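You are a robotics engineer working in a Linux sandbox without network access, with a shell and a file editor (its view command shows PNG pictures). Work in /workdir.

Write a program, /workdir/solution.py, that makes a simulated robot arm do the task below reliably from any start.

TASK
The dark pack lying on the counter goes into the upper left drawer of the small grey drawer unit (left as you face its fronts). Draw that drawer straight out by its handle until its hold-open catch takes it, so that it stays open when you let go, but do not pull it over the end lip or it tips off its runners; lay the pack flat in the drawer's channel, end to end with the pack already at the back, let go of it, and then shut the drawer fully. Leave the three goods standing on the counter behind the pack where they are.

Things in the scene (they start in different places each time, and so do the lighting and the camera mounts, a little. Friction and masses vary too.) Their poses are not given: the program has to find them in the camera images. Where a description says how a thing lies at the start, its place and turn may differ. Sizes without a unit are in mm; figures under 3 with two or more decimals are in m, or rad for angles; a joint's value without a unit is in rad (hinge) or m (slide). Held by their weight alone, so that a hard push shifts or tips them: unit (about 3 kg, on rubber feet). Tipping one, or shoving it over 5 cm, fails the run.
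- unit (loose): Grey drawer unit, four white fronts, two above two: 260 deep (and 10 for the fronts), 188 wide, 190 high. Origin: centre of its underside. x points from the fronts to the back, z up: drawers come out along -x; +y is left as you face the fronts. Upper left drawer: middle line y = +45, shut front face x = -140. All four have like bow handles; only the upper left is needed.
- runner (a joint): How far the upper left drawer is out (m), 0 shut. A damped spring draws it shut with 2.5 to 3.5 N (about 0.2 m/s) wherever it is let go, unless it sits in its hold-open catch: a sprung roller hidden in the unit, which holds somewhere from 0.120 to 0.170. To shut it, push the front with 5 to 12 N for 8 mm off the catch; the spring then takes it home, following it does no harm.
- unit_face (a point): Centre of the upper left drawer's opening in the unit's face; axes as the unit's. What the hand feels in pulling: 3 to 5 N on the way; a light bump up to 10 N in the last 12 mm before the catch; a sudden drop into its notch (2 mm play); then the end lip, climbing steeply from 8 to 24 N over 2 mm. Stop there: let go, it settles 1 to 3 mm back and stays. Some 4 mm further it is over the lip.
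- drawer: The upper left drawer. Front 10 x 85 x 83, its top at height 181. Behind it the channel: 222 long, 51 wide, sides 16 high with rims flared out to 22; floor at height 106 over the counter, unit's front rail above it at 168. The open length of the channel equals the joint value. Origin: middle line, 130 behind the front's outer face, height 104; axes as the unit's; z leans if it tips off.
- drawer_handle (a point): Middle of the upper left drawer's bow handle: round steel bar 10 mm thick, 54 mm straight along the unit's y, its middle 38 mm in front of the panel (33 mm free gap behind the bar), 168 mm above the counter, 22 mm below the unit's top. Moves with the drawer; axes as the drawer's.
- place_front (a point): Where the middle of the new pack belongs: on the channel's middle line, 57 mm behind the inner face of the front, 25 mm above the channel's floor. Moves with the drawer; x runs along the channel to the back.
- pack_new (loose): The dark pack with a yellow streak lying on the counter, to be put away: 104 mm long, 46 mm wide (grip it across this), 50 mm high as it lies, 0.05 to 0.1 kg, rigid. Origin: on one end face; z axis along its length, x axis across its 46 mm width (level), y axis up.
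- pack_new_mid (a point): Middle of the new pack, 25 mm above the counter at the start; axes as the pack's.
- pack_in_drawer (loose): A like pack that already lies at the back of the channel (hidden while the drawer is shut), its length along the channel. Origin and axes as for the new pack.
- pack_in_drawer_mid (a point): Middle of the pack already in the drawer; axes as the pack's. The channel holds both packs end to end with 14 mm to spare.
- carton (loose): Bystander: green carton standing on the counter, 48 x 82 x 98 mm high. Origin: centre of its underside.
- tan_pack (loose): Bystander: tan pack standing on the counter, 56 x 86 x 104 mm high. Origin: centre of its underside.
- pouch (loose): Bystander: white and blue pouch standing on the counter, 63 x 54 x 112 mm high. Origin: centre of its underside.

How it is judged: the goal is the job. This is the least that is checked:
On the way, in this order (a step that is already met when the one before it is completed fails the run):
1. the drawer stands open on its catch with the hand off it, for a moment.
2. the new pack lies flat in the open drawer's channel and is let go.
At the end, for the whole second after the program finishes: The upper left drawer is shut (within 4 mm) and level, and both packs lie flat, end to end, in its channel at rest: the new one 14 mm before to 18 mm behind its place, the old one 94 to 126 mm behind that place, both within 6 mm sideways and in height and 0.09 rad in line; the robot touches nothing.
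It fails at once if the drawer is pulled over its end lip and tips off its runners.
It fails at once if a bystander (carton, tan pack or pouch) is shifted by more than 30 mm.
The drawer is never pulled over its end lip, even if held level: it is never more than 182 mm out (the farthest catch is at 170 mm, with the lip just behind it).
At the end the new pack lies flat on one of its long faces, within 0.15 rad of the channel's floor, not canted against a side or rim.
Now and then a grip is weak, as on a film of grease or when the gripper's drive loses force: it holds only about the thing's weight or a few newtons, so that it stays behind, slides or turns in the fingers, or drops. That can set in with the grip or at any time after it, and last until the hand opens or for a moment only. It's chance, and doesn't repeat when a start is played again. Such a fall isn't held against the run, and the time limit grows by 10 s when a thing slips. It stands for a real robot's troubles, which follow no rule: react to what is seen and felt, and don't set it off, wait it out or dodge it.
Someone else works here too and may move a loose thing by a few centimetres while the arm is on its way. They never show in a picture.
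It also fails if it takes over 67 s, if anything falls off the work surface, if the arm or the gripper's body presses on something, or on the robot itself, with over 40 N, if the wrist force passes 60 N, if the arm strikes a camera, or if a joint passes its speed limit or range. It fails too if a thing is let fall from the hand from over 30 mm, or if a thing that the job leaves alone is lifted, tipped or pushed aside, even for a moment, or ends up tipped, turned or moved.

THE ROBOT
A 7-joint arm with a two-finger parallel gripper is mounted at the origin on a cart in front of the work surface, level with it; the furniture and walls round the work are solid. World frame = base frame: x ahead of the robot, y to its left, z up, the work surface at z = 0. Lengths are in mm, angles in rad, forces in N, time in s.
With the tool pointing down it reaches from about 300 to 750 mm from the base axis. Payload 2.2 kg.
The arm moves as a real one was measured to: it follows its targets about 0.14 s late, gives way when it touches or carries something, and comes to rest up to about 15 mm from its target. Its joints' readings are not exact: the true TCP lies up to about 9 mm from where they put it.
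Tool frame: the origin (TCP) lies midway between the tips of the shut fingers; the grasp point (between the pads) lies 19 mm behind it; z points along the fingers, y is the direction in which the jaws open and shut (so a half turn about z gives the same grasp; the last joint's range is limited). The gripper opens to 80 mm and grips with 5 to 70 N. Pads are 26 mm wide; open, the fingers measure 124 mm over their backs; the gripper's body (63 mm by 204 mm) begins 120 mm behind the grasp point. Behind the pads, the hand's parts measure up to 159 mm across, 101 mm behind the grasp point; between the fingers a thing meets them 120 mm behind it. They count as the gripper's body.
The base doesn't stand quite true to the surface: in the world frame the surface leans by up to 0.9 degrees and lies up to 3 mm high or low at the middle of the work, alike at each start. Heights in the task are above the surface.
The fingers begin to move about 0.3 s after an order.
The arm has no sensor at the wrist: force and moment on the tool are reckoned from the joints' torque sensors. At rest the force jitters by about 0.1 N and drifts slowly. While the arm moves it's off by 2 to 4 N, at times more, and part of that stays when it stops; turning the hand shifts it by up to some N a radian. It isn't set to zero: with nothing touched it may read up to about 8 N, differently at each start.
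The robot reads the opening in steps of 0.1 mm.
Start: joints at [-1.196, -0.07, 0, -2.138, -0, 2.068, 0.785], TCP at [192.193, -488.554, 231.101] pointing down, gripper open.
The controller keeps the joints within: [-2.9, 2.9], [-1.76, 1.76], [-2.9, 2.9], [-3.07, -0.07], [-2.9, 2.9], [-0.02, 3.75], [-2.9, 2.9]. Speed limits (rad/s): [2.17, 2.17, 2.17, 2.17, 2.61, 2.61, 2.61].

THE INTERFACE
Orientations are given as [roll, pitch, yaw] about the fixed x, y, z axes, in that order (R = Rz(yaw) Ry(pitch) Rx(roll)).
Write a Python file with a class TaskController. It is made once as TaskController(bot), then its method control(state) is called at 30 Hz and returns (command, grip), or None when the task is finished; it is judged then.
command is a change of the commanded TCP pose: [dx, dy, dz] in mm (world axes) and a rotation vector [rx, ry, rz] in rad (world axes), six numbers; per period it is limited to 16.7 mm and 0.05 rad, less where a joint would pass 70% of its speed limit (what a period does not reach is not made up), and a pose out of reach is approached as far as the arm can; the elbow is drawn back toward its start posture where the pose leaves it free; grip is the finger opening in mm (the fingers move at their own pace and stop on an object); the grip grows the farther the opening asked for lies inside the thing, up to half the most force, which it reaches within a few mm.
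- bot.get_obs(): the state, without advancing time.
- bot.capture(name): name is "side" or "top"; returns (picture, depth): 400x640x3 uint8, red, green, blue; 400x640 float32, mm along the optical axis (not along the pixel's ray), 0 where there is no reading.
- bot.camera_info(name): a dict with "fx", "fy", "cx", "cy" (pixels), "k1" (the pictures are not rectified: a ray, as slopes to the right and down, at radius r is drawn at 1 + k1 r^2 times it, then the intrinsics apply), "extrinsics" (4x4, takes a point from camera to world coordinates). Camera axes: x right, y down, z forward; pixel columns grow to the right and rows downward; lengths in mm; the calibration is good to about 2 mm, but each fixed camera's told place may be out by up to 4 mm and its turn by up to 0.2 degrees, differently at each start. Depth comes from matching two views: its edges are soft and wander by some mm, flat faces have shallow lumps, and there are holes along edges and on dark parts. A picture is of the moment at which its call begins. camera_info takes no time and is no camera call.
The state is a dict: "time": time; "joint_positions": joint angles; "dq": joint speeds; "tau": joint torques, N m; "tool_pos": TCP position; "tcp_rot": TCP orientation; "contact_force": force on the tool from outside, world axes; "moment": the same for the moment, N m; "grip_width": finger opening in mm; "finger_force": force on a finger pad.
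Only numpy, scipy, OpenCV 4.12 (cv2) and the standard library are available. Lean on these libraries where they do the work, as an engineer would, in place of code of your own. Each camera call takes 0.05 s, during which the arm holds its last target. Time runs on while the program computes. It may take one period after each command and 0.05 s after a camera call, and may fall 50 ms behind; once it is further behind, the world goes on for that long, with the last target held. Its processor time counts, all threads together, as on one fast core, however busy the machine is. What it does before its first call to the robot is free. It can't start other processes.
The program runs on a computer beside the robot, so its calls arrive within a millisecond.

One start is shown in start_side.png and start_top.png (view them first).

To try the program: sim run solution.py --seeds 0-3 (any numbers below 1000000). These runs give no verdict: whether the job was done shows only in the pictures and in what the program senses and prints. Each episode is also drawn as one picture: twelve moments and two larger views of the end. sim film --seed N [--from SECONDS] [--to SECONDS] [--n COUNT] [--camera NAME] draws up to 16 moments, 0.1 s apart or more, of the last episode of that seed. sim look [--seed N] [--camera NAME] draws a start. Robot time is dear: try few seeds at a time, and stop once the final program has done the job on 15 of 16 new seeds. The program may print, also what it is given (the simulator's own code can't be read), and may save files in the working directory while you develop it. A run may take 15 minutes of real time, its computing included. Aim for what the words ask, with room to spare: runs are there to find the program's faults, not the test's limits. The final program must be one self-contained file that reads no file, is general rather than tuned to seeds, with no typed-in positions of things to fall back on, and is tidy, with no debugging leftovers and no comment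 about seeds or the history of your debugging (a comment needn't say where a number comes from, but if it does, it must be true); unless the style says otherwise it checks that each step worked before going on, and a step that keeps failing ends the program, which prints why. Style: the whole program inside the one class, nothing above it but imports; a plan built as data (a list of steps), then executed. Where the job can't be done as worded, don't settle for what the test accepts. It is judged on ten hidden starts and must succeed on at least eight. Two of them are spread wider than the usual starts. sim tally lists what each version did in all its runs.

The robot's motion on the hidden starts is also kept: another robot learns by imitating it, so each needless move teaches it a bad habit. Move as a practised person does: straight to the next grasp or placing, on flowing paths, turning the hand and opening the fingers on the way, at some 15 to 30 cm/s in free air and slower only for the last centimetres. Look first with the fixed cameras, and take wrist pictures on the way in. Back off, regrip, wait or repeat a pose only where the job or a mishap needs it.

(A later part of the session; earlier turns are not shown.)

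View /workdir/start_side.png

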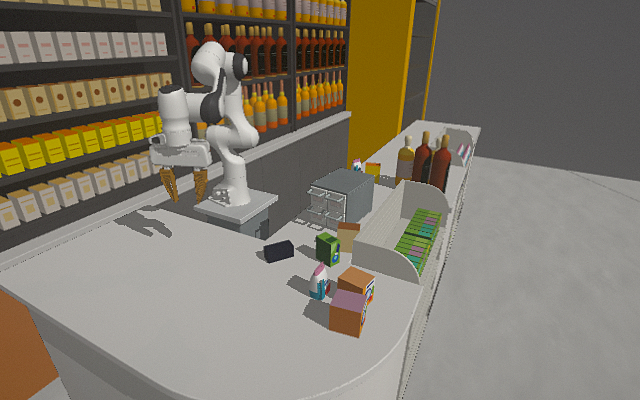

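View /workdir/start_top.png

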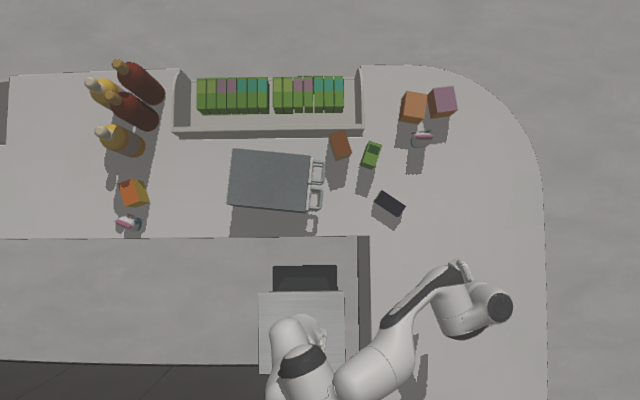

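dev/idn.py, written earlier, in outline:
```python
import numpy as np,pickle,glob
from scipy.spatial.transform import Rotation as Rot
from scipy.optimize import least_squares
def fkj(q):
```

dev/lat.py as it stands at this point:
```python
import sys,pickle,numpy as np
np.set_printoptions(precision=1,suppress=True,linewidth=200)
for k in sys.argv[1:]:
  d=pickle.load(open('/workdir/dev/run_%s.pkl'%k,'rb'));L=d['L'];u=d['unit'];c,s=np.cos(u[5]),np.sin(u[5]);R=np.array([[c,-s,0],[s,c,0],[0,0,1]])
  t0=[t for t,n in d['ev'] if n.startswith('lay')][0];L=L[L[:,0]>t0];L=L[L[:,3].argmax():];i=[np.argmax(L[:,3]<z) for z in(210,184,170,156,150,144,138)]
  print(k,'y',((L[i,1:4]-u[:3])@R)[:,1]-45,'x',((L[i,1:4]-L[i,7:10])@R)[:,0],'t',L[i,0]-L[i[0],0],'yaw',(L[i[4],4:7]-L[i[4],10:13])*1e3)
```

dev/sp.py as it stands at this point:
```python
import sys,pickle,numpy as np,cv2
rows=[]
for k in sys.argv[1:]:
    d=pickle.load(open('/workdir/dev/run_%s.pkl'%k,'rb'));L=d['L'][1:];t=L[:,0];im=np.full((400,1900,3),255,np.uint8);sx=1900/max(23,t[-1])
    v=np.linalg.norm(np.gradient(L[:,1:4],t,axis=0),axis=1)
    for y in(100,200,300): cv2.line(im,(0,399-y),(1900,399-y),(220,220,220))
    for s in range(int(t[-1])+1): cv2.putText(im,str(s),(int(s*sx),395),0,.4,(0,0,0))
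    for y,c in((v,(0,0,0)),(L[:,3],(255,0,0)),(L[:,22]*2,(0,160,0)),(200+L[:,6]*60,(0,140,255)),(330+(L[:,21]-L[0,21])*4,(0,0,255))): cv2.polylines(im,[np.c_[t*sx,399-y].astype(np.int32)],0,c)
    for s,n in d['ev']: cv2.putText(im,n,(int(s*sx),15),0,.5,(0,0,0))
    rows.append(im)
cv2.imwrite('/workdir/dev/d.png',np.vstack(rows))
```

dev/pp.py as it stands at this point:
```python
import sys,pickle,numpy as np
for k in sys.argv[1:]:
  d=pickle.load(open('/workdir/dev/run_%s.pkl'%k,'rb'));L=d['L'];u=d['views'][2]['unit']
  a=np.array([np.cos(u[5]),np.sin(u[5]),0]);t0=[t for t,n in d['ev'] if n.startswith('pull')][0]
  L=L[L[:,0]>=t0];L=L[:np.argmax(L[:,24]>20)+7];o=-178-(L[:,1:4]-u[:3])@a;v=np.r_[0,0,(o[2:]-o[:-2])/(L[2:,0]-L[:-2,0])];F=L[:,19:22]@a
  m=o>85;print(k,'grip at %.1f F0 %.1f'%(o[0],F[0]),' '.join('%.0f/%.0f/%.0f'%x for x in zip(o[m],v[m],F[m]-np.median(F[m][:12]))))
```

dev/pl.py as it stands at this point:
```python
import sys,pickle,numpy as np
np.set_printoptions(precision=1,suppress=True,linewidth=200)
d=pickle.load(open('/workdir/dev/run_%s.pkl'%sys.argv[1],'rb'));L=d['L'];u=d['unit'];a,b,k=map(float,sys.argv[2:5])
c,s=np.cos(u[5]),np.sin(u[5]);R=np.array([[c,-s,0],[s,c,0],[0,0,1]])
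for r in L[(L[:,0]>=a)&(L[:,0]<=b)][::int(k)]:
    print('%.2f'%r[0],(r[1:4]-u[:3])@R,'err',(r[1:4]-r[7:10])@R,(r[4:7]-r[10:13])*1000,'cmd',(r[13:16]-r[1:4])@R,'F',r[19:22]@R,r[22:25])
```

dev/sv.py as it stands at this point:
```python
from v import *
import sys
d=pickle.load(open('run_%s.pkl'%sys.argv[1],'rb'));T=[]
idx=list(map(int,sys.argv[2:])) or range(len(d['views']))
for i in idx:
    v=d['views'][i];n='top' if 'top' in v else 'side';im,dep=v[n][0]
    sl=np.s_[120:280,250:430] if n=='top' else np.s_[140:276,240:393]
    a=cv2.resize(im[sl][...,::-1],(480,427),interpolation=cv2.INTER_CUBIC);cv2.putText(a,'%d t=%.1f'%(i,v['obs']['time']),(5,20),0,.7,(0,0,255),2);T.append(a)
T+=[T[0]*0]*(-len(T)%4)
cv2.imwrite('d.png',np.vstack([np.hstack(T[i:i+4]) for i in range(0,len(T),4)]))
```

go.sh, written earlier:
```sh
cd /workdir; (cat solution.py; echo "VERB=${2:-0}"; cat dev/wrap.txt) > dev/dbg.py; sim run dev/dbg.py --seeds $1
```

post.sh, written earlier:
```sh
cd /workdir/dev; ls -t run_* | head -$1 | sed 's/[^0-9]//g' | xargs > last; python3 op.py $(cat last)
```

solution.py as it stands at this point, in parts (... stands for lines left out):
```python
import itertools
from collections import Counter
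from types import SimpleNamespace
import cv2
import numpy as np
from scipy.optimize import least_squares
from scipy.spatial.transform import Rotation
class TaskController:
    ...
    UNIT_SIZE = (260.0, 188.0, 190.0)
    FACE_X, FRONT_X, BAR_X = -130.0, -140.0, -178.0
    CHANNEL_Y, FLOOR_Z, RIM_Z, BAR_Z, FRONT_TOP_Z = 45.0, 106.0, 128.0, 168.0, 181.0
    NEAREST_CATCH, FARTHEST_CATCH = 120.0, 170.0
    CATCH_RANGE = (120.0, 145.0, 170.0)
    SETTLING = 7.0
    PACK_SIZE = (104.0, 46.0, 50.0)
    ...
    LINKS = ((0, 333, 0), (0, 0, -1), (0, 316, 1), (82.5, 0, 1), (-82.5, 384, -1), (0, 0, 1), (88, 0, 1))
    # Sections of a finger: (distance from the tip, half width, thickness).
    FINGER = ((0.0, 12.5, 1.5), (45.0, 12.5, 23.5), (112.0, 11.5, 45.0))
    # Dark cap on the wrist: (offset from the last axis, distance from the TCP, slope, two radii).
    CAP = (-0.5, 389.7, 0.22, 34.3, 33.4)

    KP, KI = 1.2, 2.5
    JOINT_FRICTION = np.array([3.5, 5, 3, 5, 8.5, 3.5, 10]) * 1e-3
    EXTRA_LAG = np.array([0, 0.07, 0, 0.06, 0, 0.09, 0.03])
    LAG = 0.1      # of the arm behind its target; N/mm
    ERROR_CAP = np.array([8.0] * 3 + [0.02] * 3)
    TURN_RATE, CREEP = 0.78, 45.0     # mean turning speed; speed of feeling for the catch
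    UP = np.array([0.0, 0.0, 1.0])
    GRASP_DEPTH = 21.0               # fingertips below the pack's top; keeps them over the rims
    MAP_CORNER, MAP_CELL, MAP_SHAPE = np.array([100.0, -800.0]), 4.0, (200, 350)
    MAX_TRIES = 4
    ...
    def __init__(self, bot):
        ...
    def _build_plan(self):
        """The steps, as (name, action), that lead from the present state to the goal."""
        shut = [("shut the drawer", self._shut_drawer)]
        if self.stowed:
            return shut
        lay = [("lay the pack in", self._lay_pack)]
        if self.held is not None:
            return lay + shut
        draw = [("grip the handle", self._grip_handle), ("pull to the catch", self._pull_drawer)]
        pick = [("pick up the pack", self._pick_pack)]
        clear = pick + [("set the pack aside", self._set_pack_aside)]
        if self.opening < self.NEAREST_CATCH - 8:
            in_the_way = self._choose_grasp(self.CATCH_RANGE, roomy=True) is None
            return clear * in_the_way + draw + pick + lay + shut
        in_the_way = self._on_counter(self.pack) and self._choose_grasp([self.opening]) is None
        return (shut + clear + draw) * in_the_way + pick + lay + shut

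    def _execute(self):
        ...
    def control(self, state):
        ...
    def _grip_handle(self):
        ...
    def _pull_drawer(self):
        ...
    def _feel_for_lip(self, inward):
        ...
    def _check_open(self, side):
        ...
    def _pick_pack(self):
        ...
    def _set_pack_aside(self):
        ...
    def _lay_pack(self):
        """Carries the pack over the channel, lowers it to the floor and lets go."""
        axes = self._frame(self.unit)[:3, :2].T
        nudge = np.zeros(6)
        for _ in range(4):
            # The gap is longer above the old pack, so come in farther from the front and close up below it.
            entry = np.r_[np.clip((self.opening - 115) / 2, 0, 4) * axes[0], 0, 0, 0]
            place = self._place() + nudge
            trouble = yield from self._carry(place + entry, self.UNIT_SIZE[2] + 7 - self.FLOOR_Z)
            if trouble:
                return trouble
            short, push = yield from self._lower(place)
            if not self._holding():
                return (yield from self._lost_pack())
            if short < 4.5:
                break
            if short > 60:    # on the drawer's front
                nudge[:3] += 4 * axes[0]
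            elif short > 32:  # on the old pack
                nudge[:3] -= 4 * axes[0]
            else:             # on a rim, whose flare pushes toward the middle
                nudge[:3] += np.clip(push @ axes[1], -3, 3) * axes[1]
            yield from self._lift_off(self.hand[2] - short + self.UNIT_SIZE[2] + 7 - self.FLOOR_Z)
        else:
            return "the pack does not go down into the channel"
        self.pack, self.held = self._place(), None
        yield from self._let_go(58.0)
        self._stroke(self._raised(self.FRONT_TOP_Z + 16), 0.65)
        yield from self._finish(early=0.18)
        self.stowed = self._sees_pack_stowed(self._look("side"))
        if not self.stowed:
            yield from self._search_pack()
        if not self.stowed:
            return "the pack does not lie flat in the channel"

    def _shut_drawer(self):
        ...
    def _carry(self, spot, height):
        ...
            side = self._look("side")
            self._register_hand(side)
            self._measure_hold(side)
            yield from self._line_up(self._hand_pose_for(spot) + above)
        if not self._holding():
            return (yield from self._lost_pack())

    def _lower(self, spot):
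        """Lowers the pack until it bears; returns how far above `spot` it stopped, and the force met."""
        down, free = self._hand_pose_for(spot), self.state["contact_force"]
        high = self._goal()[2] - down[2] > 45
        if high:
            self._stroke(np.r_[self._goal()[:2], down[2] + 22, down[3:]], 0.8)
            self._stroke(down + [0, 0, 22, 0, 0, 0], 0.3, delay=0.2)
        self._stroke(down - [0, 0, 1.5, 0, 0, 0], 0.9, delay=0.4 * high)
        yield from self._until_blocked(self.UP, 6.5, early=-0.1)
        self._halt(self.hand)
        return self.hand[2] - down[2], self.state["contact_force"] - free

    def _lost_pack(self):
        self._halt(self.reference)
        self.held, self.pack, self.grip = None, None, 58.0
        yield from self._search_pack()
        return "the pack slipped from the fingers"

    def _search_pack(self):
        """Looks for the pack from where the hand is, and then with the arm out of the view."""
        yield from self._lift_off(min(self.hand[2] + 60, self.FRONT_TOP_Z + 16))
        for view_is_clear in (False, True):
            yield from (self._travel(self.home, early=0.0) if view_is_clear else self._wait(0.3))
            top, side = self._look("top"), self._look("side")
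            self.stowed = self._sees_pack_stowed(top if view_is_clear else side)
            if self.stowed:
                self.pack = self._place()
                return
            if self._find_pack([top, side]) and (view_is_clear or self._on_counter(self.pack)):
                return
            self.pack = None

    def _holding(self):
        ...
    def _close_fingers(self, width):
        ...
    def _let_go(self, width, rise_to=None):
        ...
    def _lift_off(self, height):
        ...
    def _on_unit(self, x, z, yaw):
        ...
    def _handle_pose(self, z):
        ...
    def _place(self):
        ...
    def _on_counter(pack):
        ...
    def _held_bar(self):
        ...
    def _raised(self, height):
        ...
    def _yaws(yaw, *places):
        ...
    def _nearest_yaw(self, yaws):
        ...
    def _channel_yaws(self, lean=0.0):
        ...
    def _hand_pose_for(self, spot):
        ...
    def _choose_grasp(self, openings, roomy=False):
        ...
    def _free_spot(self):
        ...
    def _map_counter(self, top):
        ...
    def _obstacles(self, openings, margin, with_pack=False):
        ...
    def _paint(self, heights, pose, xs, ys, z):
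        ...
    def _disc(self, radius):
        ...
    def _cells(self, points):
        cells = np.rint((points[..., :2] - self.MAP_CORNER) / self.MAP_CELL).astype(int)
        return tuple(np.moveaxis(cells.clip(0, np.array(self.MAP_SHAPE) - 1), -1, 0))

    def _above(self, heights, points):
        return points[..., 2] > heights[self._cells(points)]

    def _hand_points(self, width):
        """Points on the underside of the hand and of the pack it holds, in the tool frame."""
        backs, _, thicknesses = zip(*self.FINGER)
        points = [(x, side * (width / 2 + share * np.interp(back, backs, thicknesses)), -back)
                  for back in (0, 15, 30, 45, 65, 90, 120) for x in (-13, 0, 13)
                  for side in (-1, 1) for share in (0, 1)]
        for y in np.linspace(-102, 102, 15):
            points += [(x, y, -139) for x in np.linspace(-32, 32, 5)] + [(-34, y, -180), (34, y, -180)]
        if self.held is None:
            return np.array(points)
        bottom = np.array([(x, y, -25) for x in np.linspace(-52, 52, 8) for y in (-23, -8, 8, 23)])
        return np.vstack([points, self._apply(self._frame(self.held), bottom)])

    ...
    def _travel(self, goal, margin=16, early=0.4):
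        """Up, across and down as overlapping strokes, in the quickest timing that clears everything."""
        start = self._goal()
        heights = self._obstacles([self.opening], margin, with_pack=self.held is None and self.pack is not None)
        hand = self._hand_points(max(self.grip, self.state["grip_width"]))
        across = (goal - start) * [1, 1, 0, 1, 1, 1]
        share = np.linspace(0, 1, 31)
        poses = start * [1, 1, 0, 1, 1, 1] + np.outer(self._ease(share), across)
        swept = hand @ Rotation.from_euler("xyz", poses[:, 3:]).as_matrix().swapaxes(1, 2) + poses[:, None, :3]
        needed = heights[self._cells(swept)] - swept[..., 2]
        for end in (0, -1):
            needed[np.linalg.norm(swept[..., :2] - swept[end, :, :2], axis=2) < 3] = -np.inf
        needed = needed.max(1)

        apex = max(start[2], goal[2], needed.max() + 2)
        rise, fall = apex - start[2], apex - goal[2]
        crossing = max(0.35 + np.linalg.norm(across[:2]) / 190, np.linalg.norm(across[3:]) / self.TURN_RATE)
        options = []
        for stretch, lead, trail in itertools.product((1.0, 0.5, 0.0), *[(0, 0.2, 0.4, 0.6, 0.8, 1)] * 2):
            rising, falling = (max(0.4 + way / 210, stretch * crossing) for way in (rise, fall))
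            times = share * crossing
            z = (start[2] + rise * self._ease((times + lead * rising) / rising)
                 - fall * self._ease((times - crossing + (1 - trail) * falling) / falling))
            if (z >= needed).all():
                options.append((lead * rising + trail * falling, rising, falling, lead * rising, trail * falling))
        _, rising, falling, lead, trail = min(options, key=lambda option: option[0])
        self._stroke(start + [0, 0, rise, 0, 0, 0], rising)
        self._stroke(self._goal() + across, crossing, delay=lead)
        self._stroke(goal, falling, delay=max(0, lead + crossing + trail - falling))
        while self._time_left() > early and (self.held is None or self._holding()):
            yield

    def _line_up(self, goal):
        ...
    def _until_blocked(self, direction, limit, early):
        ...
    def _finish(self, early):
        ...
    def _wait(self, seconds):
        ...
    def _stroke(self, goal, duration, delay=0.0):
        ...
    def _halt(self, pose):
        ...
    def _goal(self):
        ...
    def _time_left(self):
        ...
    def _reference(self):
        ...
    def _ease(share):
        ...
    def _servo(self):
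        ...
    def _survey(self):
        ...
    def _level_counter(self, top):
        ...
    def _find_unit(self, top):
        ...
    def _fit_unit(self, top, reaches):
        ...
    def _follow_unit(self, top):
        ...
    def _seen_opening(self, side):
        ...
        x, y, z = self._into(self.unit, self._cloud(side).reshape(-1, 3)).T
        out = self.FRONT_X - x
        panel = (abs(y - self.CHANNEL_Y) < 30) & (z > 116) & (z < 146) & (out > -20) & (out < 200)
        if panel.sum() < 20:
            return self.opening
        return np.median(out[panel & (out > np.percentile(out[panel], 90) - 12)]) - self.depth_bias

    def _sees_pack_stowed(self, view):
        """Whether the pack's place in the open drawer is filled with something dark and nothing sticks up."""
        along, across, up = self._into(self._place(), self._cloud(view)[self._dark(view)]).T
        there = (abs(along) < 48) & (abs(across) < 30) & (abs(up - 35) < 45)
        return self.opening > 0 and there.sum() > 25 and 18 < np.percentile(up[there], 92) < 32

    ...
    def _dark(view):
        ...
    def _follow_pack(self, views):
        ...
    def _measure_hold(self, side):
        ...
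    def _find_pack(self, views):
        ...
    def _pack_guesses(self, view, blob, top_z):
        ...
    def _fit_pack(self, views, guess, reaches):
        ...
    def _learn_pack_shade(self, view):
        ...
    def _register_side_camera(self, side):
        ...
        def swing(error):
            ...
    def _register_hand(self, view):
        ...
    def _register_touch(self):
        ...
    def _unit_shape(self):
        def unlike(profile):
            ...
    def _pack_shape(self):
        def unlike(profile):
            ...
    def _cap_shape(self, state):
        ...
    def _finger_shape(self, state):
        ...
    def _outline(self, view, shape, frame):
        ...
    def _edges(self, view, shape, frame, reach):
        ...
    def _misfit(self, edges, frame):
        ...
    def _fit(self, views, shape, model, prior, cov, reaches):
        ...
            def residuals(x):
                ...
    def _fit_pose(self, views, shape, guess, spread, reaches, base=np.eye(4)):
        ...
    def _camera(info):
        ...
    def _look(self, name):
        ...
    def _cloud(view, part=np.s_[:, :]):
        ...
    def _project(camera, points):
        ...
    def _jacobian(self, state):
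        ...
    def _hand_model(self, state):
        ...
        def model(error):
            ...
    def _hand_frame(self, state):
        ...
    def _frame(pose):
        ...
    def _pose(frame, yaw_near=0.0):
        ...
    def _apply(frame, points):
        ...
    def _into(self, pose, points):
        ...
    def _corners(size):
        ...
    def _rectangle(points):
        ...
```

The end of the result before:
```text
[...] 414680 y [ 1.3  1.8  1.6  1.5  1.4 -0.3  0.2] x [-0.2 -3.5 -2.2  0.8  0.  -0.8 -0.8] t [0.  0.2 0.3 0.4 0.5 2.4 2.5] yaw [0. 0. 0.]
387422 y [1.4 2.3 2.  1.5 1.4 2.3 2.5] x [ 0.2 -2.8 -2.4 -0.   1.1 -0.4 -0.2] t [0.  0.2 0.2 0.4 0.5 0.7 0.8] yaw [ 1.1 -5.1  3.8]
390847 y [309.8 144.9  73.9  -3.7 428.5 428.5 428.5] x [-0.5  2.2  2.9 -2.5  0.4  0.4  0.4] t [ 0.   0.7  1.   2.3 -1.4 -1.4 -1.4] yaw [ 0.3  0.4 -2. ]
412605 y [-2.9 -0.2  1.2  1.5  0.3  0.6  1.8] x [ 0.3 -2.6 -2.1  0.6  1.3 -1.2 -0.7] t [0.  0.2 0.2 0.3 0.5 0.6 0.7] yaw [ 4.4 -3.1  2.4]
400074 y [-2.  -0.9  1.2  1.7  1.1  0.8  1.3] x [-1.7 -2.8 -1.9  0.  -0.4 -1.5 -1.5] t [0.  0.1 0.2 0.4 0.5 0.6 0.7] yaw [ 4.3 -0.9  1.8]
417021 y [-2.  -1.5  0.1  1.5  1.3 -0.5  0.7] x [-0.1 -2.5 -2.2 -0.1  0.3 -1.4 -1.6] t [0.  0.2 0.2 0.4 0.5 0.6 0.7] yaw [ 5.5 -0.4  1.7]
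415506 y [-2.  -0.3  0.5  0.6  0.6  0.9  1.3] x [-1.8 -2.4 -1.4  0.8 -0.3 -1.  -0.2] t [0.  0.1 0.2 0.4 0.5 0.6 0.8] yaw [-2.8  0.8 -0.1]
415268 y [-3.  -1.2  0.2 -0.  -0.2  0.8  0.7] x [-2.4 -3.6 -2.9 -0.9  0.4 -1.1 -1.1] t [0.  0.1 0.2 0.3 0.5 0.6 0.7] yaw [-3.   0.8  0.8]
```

```bash
cd /workdir/dev; cat > idn2.py <<'E'
from idn import prep,Rot,np,pickle,glob
D=[]
for f in glob.glob('run_*.pkl'):
    if '403622' in f or '413050' in f: continue
    r=pickle.load(open(f,'rb'));L=r['L'][1:];d=prep(L[:,0],L[:,13:19].copy(),L[:,-7:]);t=L[:,0]
    ev=r['ev'];ok=np.ones(len(t),bool)
    for (a,n),b in zip(ev,[e[0] for e in ev[1:]]+[99]):
        if n.startswith('pull'): ok[(t>a-.5)&(t<b-.5)]=0
        if n.startswith('shut'): ok[t>a+1]=0
        if n.startswith('lay'): ok[(t>b-1.4)&(t<b-.4)]=0
    d['ok']=ok;D.append(d)
for delay in (.03,.06,.09):
  for pre in(.0003,.001,.002):
    A=[];b=[]
    for d in D:
        t=d['t'];tt=np.arange(t[0],t[-1],.005);z=d['cmd'][np.searchsorted(t,tt,'right')-1]
        from scipy.ndimage import uniform_filter1d
        z=uniform_filter1d(z,7,axis=0,mode='nearest');c=np.array([np.interp(t-delay,tt,x) for x in z.T]).T
        e=np.c_[c[:,:3]-d['p'],(Rot.from_euler('xyz',c[:,3:])*d['R'].inv()).as_rotvec()]
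        v=np.gradient(d['q'],t,axis=0);a=np.gradient(v,t,axis=0);W=np.array([1,1,1,300,300,100]);s=np.zeros_like(v)
        for i in range(1,len(t)):
            dq=d['q'][i]-d['q'][i-1];s[i]=s[i-1]+(np.sign(dq)-s[i-1])*(1-np.exp(-abs(dq)/pre))
        X=np.concatenate([d['J']*z[:,None] for z in (v,s,a,1+0*v)],2)*W[:,None]
        A.append(X[d['ok']].reshape(-1,28));b.append((e*W)[d['ok']].ravel())
    A=np.vstack(A);b=np.concatenate(b);x=np.linalg.lstsq(A,b,rcond=None)[0]
    for _ in range(4):
        w=1/np.sqrt(1+((A@x-b)/2)**2);x=np.linalg.lstsq(A*w[:,None],b*w,rcond=None)[0]
    print(delay,pre,np.median(abs(A@x-b).reshape(-1,6),0))
    if pre==.001: print(x.reshape(4,7)*[[1],[1000],[1000],[1000]])
E
python3 idn2.py
```

```text
0.03 0.0003 [3.05  1.4   1.33  1.654 1.47  0.547]
0.03 0.001 [3.086 1.419 1.418 1.745 1.542 0.54 ]
[[  0.124   0.154   0.116   0.154   0.113   0.178   0.131]
 [  3.287   3.603   0.119   1.043  12.345   1.243  11.726]
 [  7.943  14.298  10.972  12.074   4.661   8.883   4.732]
 [ -7.927 -11.796   5.936  -5.835   2.229  -0.832  -1.948]]
0.03 0.002 [2.995 1.431 1.473 1.818 1.586 0.547]
0.06 0.0003 [2.824 1.282 1.179 1.587 1.432 0.54 ]
0.06 0.001 [2.782 1.3   1.244 1.703 1.496 0.544]
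[[  0.091   0.137   0.086   0.134   0.084   0.153   0.1  ]
 [  3.538   2.784   0.279   0.942  12.506   2.072  12.001]
 [  5.432  10.495   6.858   7.891   1.772   5.444   1.11 ]
 [ -8.389 -11.473   6.43   -5.007   2.165  -1.654  -1.94 ]]
0.06 0.002 [2.76  1.317 1.27  1.773 1.529 0.55 ]
0.09 0.0003 [2.622 1.236 1.179 1.525 1.427 0.532]
0.09 0.001 [2.621 1.256 1.234 1.651 1.49  0.535]
[[  0.059   0.117   0.055   0.112   0.054   0.127   0.069]
 [  3.68    2.105   0.362   0.858  12.787   2.827  12.35 ]
 [  3.407   6.666   3.454   4.037  -0.804   2.084  -1.681]
 [ -8.446 -11.134   6.507  -4.4     2.086  -2.11   -1.933]]
0.09 0.002 [2.625 1.277 1.253 1.705 1.532 0.546]
```

```bash
cd /workdir; python3 - <<'E'
s=open('solution.py').read()
def rep(a,b):
    global s
    assert s.count(a)==1,a
    s=s.replace(a,b)
def between(a,b,new):
    global s
    i=s.index(a);j=s.index(b,i);s=s[:i]+new+s[j:]
rep("[3.5, 5, 3, 5, 8.5, 3.5, 10]","[3.5, 3.5, 2, 3, 9, 2.5, 10]")
rep("[0, 0.07, 0, 0.06, 0, 0.09, 0.03]","[0, 0.05, 0, 0.05, 0, 0.065, 0.015]")
rep('''        if self.held is not None:
            return lay + shut
''','')
rep('''        pick = [("pick up the pack", self._pick_pack)]
        clear = pick + [("set the pack aside", self._set_pack_aside)]
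        if self.opening < self.NEAREST_CATCH - 8:
''','''        pick = [("pick up the pack", self._pick_pack)]
        aside = [("set the pack aside", self._set_pack_aside)]
        clear, is_open = pick + aside, self.opening > self.NEAREST_CATCH - 8
        if self.held is not None:
            return (aside + draw + pick) * (not is_open) + lay + shut
        if not is_open:
''')
rep('''    def _hand_points(self, width):
        """Points on the underside of the hand and of the pack it holds, in the tool frame."""''','''    def _hand_points(self, width, held=None):
        """Points on the underside of the hand, and of the pack if `held`, in the tool frame."""''')
rep("        if self.held is None:\n            return np.array(points)","        if held is None:\n            return np.array(points)")
rep("self._apply(self._frame(self.held), bottom)","self._apply(self._frame(held), bottom)")
rep('self._hand_points(max(self.grip, self.state["grip_width"]))','self._hand_points(max(self.grip, self.state["grip_width"]), self.held)')
between("    def _lower(","    def _lost_pack",'''    def _lower(self, spot):
        """Lowers the pack until it bears; returns the hand's offset from where the pack is at `spot`."""
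        down, free = self._hand_pose_for(spot), self.state["contact_force"][2]
        high = self._goal()[2] - down[2] > 45
        if high:
            self._stroke(down + [0, 0, 24, 0, 0, 0], 0.85)
        self._stroke(down - [0, 0, 1.5, 0, 0, 0], 0.9, delay=0.5 * high)
        forces = []
        while self._time_left() > -0.1 and self._holding():
            yield
            forces.append(self.state["contact_force"][2] - free)
            # Low down a passing force is only a flared rim guiding the pack in.
            lasting = min(forces[-5:]) if 4 < self.hand[2] - down[2] < 26 else forces[-1]
            if lasting > 6.5 or forces[-1] > 16:
                break
        self._halt(self.hand)
        return (self.hand - down)[:3]

''')
between("        axes = self._frame(self.unit)[:3, :2].T","        self.pack, self.held = self._place(), None",'''        axes = self._frame(self.unit)[:3, :3].T
        height, along, across = self.UNIT_SIZE[2] + 7 - self.FLOOR_Z, 0.0, 0.0
        for _ in range(4):
            place = self._place() + np.r_[[along, across, 0] @ axes, 0, 0, 0]
            # The gap is longer above the old pack, so the way down starts farther from the front.
            entry = np.r_[np.clip((self.opening - 115) / 2, 0, 4) * axes[0], 0, 0, 0]
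            trouble = yield from self._carry(place + entry, height)
            if trouble:
                return trouble
            _, aside, short = axes @ (yield from self._lower(place))
            if not self._holding():
                return (yield from self._lost_pack())
            if short < 4.5:
                break
            if short > 60:    # on the drawer's front
                along += 4
            elif short > 32:  # on the old pack
                along -= 4
            else:             # on a rim
                across = -1.3 * across or -2.5 * np.sign(aside)
            yield from self._lift_off(self.hand[2] - short + height)
        else:
            return "the pack does not go down into the channel"
''')
rep('self._sees_pack_stowed(self._look("side"))','self._sees_pack_stowed(self._look("side"), slack=14)')
rep("self._sees_pack_stowed(top if view_is_clear else side)","self._sees_pack_stowed(top if view_is_clear else side, slack=7)")
rep("def _sees_pack_stowed(self, view):","def _sees_pack_stowed(self, view, slack):")
rep("18 < np.percentile(up[there], 92) < 32","abs(np.percentile(up[there], 90) - 25) < slack")
open('solution.py','w').write(s)
s=open('dev/wrap.txt').read()
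rep("round(r[0],1),r[1],'off'","r,'off'")
rep("def _sees_pack_stowed(s,view):","def _sees_pack_stowed(s,view,slack):")
rep("super()._sees_pack_stowed(view)","super()._sees_pack_stowed(view,slack)")
open('dev/wrap.txt','w').write(s)
E
sed -i 's/;o=W\[0\]/\n    if not W: continue\n    o=W[0]/' dev/op.py
bash dev/go.sh 10-13; bash dev/post.sh 4; cd dev; python3 lat.py $(cat last); python3 sp.py 403622 414680
```

View /workdir/dev/d.png

```text
seed 10: ran (25.86 s, 0.16 s of it while the program computed)
  peaks (forces smoothed over 0.04 s; joint_speed as a share of its limit): {'wrist_N': 9.84, 'joint_speed': 0.6}
  printed:
    0.05 seen -3.3 had 0.0
    0.05 plan 7 403622 [537.02  95.94   1.43] [ 450.56 -168.99   25.      0.      0.      2.42]
    2.41 pack True 1.0 [-0.44  0.64  0.    0.    0.    0.01]
    5.01 hold 0.71 [-2.02  9.76  0.5 ] [-1.72  9.68  0.51]
    6.26 short [2.69 2.86 0.29] off [ 3.27 -2.32  0.33]
    10.12 touch -1.0 [ 0.29 -0.75  0.24] [ 3.34  4.93  2.55 -4.16  3.73  0.72 -0.27  0.49  2.93  1.25]
    13.47 pack True 0.98 [ 5.12  3.92  0.    0.    0.   -0.02]
    13.47 seen 148.3 had 144.1
    15.18 seen 147.4 had 144.1
    15.18 pack True 0.98 [ 0.06 -0.1   0.    0.    0.    0.01]
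    18.64 hold 0.64 [ 0.27  3.38 -0.  ] [-0.92  0.94  0.01]
    20.16 short [-1.85  0.35  1.31] off [0.08 1.88 1.31]
    21.06 stow 163 [14.83 26.45 28.81 33.03]
    24.51 seen 1.8 had 144.1
    Done: the pack is in the drawer and the drawer is shut.
seed 11: ran (21.26 s, 0.14 s of it while the program computed)
  peaks (forces smoothed over 0.04 s; joint_speed as a share of its limit): {'wrist_N': 10.14, 'joint_speed': 0.39}
  printed:
    0.05 seen 3.0 had 0.0
    0.05 plan 5 392818 [490.44  91.17   1.38] [ 458.6  -351.92   25.      0.      0.      2.26]
    4.14 touch 2.9 [-1.03  2.24 -0.58] [ 3.46  3.88  1.38 -2.28 -0.75 -1.17 -1.71 -5.11 -0.25 -1.31]
    7.19 pack True 0.85 [ 0.2  -0.17  0.    0.    0.    0.01]
    7.19 seen 126.5 had 127.9
    8.32 seen 80.4 had 127.9
    9.38 seen 37.9 had 127.9
    Trying again to pick up the pack: the catch does not hold the drawer.
    9.38 plan 5 392818 [490.44  91.17   1.38] [ 458.81 -352.09   25.      0.      0.      2.27]
    Trying again to grip the handle: the bar is not between the fingers.
    13.16 plan 5 392818 [490.44  91.17   1.38] [ 458.81 -352.09   25.      0.      0.      2.27]
    Trying again to grip the handle: the bar is not between the fingers.
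    15.43 plan 5 392818 [490.44  91.17   1.38] [ 458.81 -352.09   25.      0.      0.      2.27]
    Trying again to grip the handle: the bar is not between the fingers.
    17.69 plan 5 392818 [490.44  91.17   1.38] [ 458.81 -352.09   25.      0.      0.      2.27]
    Stopped: could not grip the handle: the bar is not between the fingers.
seed 12: ran (20.42 s, 0.15 s of it while the program computed)
  peaks (forces smoothed over 0.04 s; joint_speed as a share of its limit): {'wrist_N': 10.16, 'joint_speed': 0.51}
  printed:
    0.06 seen 0.0 had 0.0
    0.06 plan 5 396799 [530.53 160.08   1.44] [ 426.01 -438.9    25.      0.      0.      0.71]
    4.52 touch 1.7 [-0.51  1.29 -0.39] [ 2.61  0.35  1.17 -3.41  7.61 -1.29 -1.05  1.04  4.54 -0.33]
    7.77 pack True 1.0 [ 0.1   0.11  0.    0.    0.   -0.  ]
    7.77 seen 139.9 had 137.9
    9.33 seen 139.7 had 137.9
    9.33 pack True 1.0 [-0.34 -0.34  0.    0.    0.   -0.  ]
    13.03 hold 0.76 [-0.94  3.33 -0.  ] [-1.81  0.43 -0.  ]
    14.75 short [-0.9  -0.13  1.08] off [-0.25  0.88  1.08]
    15.65 stow 119 [18.27 25.36 27.   28.49]
    19.07 seen 3.5 had 137.9
    Done: the pack is in the drawer and the drawer is shut.
seed 13: ran (19.69 s, 0.19 s of it while the program computed)
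  peaks (forces smoothed over 0.04 s; joint_speed as a share of its limit): {'wrist_N': 9.2, 'joint_speed': 0.63}; upsets: ['pack_new was moved 32 mm at 2.1 s']
  printed:
    0.06 seen -2.8 had 0.0
    0.06 plan 5 414680 [587.38 145.25   1.47] [ 567.56 -260.15   25.      0.      0.      1.25]
    4.61 touch -0.9 [ 0.26 -0.68  0.23] [ 1.92 -3.55  1.62 -3.73  4.62 -3.73 -0.49  3.34  1.58  2.1 ]
    7.39 pack True 0.4 [-17.87 -27.32   0.     0.     0.     0.  ]
    7.39 seen 125.2 had 122.7
    8.91 seen 123.6 had 122.7
    8.91 pack True 1.0 [-0.32  0.15  0.    0.    0.    0.  ]
    12.31 hold 0.68 [-0.27  3.98  0.  ] [-1.13  1.68 -0.  ]
    14.06 short [-0.77 -0.04 -0.3 ] off [-0.12  0.77 -0.3 ]
    14.96 stow 98 [16.54 24.34 27.48 29.68]
    18.34 seen -1.2 had 122.7
    Done: the pack is in the drawer and the drawer is shut.
seed 10 drawn, picture: /workdir/pics/film_42_10.png
seed 11 drawn, picture: /workdir/pics/film_42_11.png
seed 12 drawn, picture: /workdir/pics/film_42_12.png
seed 13 drawn, picture: /workdir/pics/film_42_13.png
4 run
392818 felt 127.9 old pack further back by ['2.0(q0.9)', '2.3(q1.0)']
403622 felt 144.1 old pack further back by ['-1.2(q0.7)', '-1.2(q0.6)', '-1.9(q0.1)']
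414680 felt 122.7 old pack further back by ['1.0(q0.9)', '1.1(q1.0)', '1.0(q0.1)']
396799 felt 137.9 old pack further back by ['-0.8(q1.0)', '-0.9(q1.0)', '-0.7(q0.9)']
Traceback (most recent call last):
  File "/workdir/dev/lat.py", line 5, in <module>
    t0=[t for t,n in d['ev'] if n.startswith('lay')][0];L=L[L[:,0]>t0];L=L[L[:,3].argmax():];i=[np.argmax(L[:,3]<z) for z in(210,184,170,156,150,144,138)]
       ~~~~~~~~~~~~~~~~~~~~~~~~~~~~~~~~~~~~~~~~~~~~~^^^
IndexError: list index out of range
```

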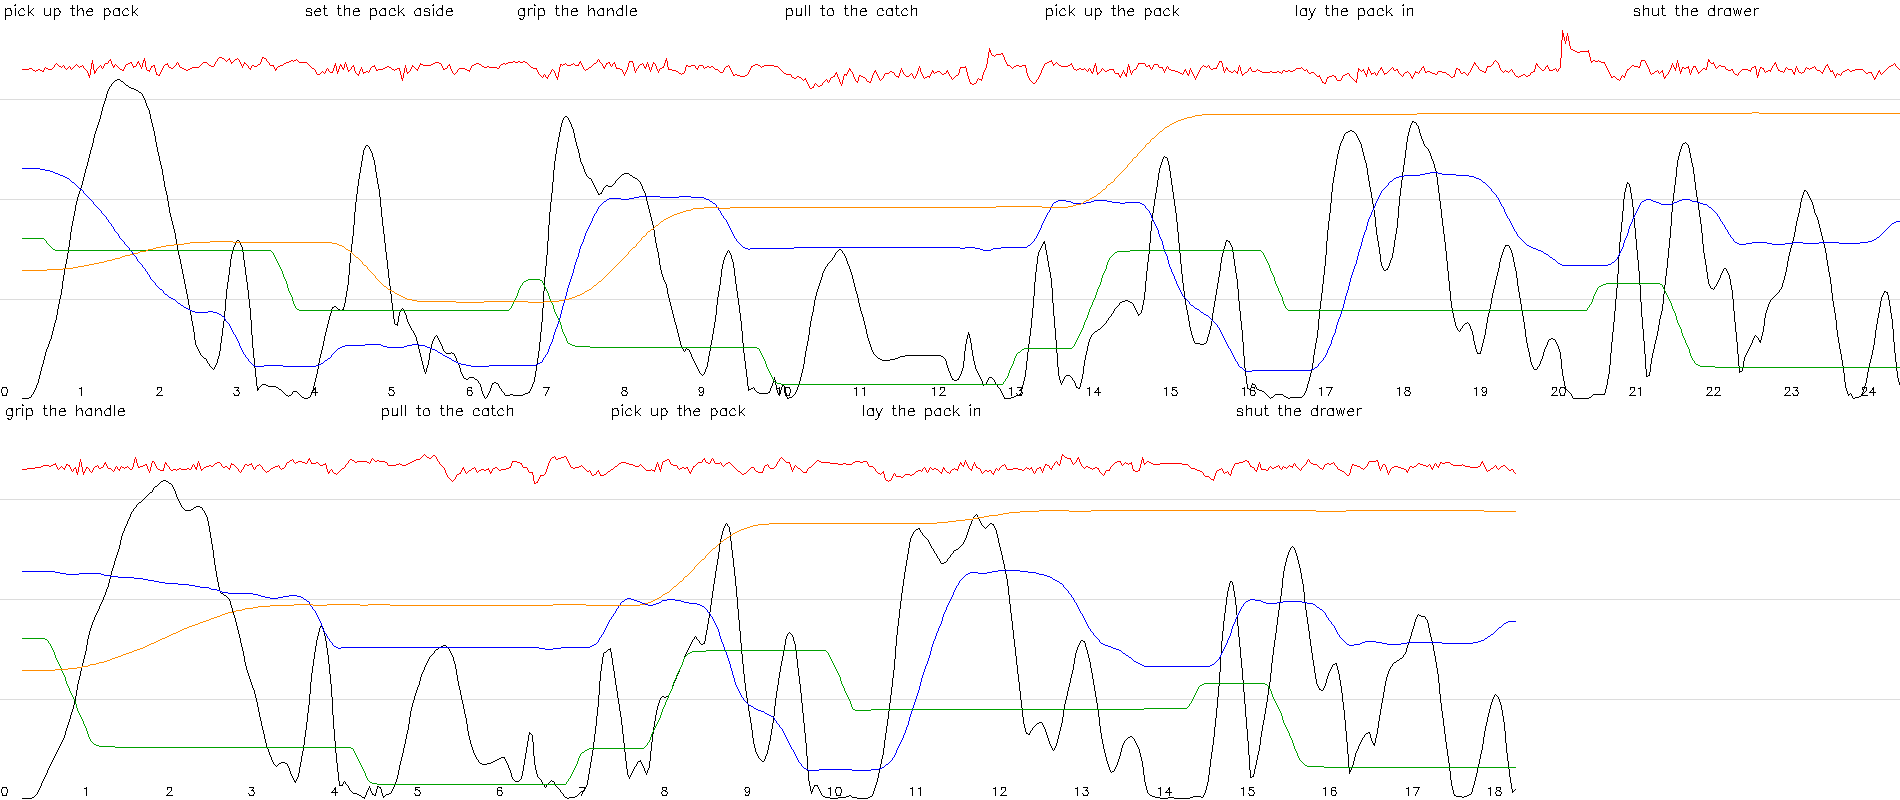

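```bash
cd /workdir/dev; python3 lat.py 403622 414680 396799; python3 pp.py 392818; python3 pl.py 392818 6.2 8.4 3; python3 sv.py 392818 4 5 6 7 8 9 10 12
```

View /workdir/dev/d.png

```text
403622 y [1.9 3.  2.2 1.4 1.  1.8 2.2] x [-1.1 -0.9  0.2 -0.3 -1.   0.3  0.5] t [0.  0.2 0.3 0.4 0.6 0.7 0.8] yaw [ 0.5 -2.4 -0.9]
414680 y [2.  2.4 1.9 1.2 1.  1.4 1.3] x [-1.  -1.5 -0.1 -0.5 -1.2  0.2  0.6] t [0.  0.2 0.3 0.4 0.6 0.7 0.8] yaw [-0.7 -2.7 -0.5]
396799 y [2.7 2.8 2.6 1.6 1.4 1.9 2.3] x [-0.5 -1.9 -1.   0.  -0.8 -0.6 -0. ] t [0.  0.2 0.3 0.4 0.6 0.7 0.8] yaw [ 0.2 -1.9 -0.1]
392818 grip at 0.9 F0 -1.6 86/90/-0 89/79/-0 91/69/-1 93/60/0 95/53/0 96/48/1 97/44/-1 99/41/0 100/39/0 101/38/-0 103/38/-0 104/38/0 105/39/0 107/40/-0 108/41/-1 109/42/1 111/43/-0 112/43/0 114/43/-0 115/43/-0 117/43/-0 118/43/-0 119/43/-1 121/43/0 122/39/1 123/33/3 124/26/3 124/22/3 125/20/4 126/20/3 127/22/3 128/28/2 129/44/1 132/60/1 134/62/7 134/40/4 135/19/4 135/14/4 135/7/1 135/-7/-3 134/-18/-4 134/-19/-4 133/-13/-4
6.21 [-307.4   47.2  151.2] err [25.2  1.  -0.9] [ 7.3 -5.5  1.6] cmd [-34.8  -8.4   5.3] F [ 7.7 -0.4  1.6] [ 7.4 14.9  7. ]
6.31 [-312.3   47.8  151.7] err [24.8  1.6 -0.5] [ 6.8 -5.   1.7] cmd [-34.4  -9.7   4.3] F [11.2 -1.8 -3.7] [ 7.4 15.   7. ]
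6.41 [-313.3   47.8  150. ] err [-2.5 -0.2 -1.1] [0.7 2.2 0.9] cmd [-0.2 -8.9  5.7] F [ 7.7 -3.8 -0.8] [ 7.4 14.9 25.4]
6.51 [-311.5   46.9  150.4] err [-0.7 -1.1 -0.6] [-0.6  1.3  5.7] cmd [-1.9 -6.8  4.7] F [2.7 1.9 4.9] [ 7.4 14.9 25.4]
6.61 [-310.8   46.8  151.7] err [ 0.1 -1.2  0.6] [-1.2  0.5  7.6] cmd [-2.7 -6.7  2. ] F [3.9 1.7 2. ] [ 7.4 14.9 25.4]
6.71 [-310.7   46.9  151.6] err [ 0.2 -1.1  0.5] [-1.1  0.7  7.7] cmd [-2.8 -6.9  2.1] F [ 2.8  0.2 -0.8] [10.8  0.2 25.4]
6.81 [-310.6   46.9  151.6] err [ 0.2 -1.1  0.5] [-1.2  0.8  7.8] cmd [-3.2 -7.   8. ] F [ 2.5  0.2 -1.6] [19.8  0.  25.4]
6.91 [-310.6   46.9  151.6] err [ 0.2 -1.1 -0.8] [-1.2  0.7  7.8] cmd [-2.9 -5.9 21.1] F [ 2.9  0.  -1.9] [24.6  0.  25.4]
7.01 [-310.6   47.   154. ] err [ 0.2 -1.  -4.4] [-1.   1.2  7.8] cmd [-2.6 -5.5 39. ] F [ 1.7  0.5 -1.3] [25.2  0.  25.4]
7.11 [-310.5   47.8  164.3] err [ 0.3 -0.2 -4.6] [0.7 6.3 7.3] cmd [-3.  -7.3 42.6] F [ 1.4  0.6 -2.7] [25.4  0.  25.4]
7.31 [-311.6   44.9  194.5] err [-0.7 -3.1  7.1] [-3.8 -9.7  3.6] cmd [-2.7 -2.6  0.1] F [ 2.1 -0.9  1.6] [25.4  0.  74. ]
7.41 [-311.3   46.3  198. ] err [ 0.7 -0.8  4.9] [-3.5 -9.7  0.1] cmd [-11.3 -13.   -4.2] F [ 0.6 -1.6  0.3] [25.4  0.  74. ]
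7.51 [-312.7   47.1  195.5] err [ 3.4  3.1 -0. ] [-1.7 -3.9  1.8] cmd [-25.  -29.9   3.9] F [ 1.6 -1.2 -2.5] [25.4  0.  74. ]
7.61 [-319.3   42.5  195.7] err [ 5.   4.8 -0.7] [-1.3 -4.   4.1] cmd [-37.4 -42.2   4.8] F [ 2.1  0.2 -2. ] [28.8  0.  74. ]
7.71 [-332.7   29.7  199.9] err [4.2 1.6 3.1] [ -2.  -13.1   4.5] cmd [-43.4 -42.   -5.8] F [ 2.1  0.8 -0.1] [37.8  0.  74. ]
7.81 [-351.    14.8  201.6] err [ 2.3 -0.8  5.3] [ -0.4 -16.5   4.1] cmd [-44.6 -40.5 -19.7] F [ 2.2 -1.1 -0.9] [47.7  0.  74. ]
7.91 [-371.2    0.9  196.2] err [ 0.7 -0.4  4. ] [  1.6 -10.2   2.8] cmd [-42.  -41.7 -29.9] F [-0.2 -0.6  1.1] [57.7  0.  74. ]
8.01 [-391.2  -12.7  183.8] err [-0.2  0.5  1.2] [ 0.8 -1.7  0.7] cmd [-35.2 -42.  -36.2] F [ 1.   1.1 -0.4] [67.7  0.  74. ]
8.11 [-409.7  -27.7  165.6] err [-1.3 -1.2 -1.4] [-1.3 -3.9 -2.1] cmd [-27.2 -32.3 -38.4] F [-0.4 -1.8  1.9] [73.2  0.  74. ]
8.21 [-423.2  -38.6  143.1] err [-0.6 -1.3 -4. ] [-0.1 -0.7 -3. ] cmd [-20.9 -24.  -33.5] F [-0.7 -0.8 -0.6] [73.9  0.  74. ]
```

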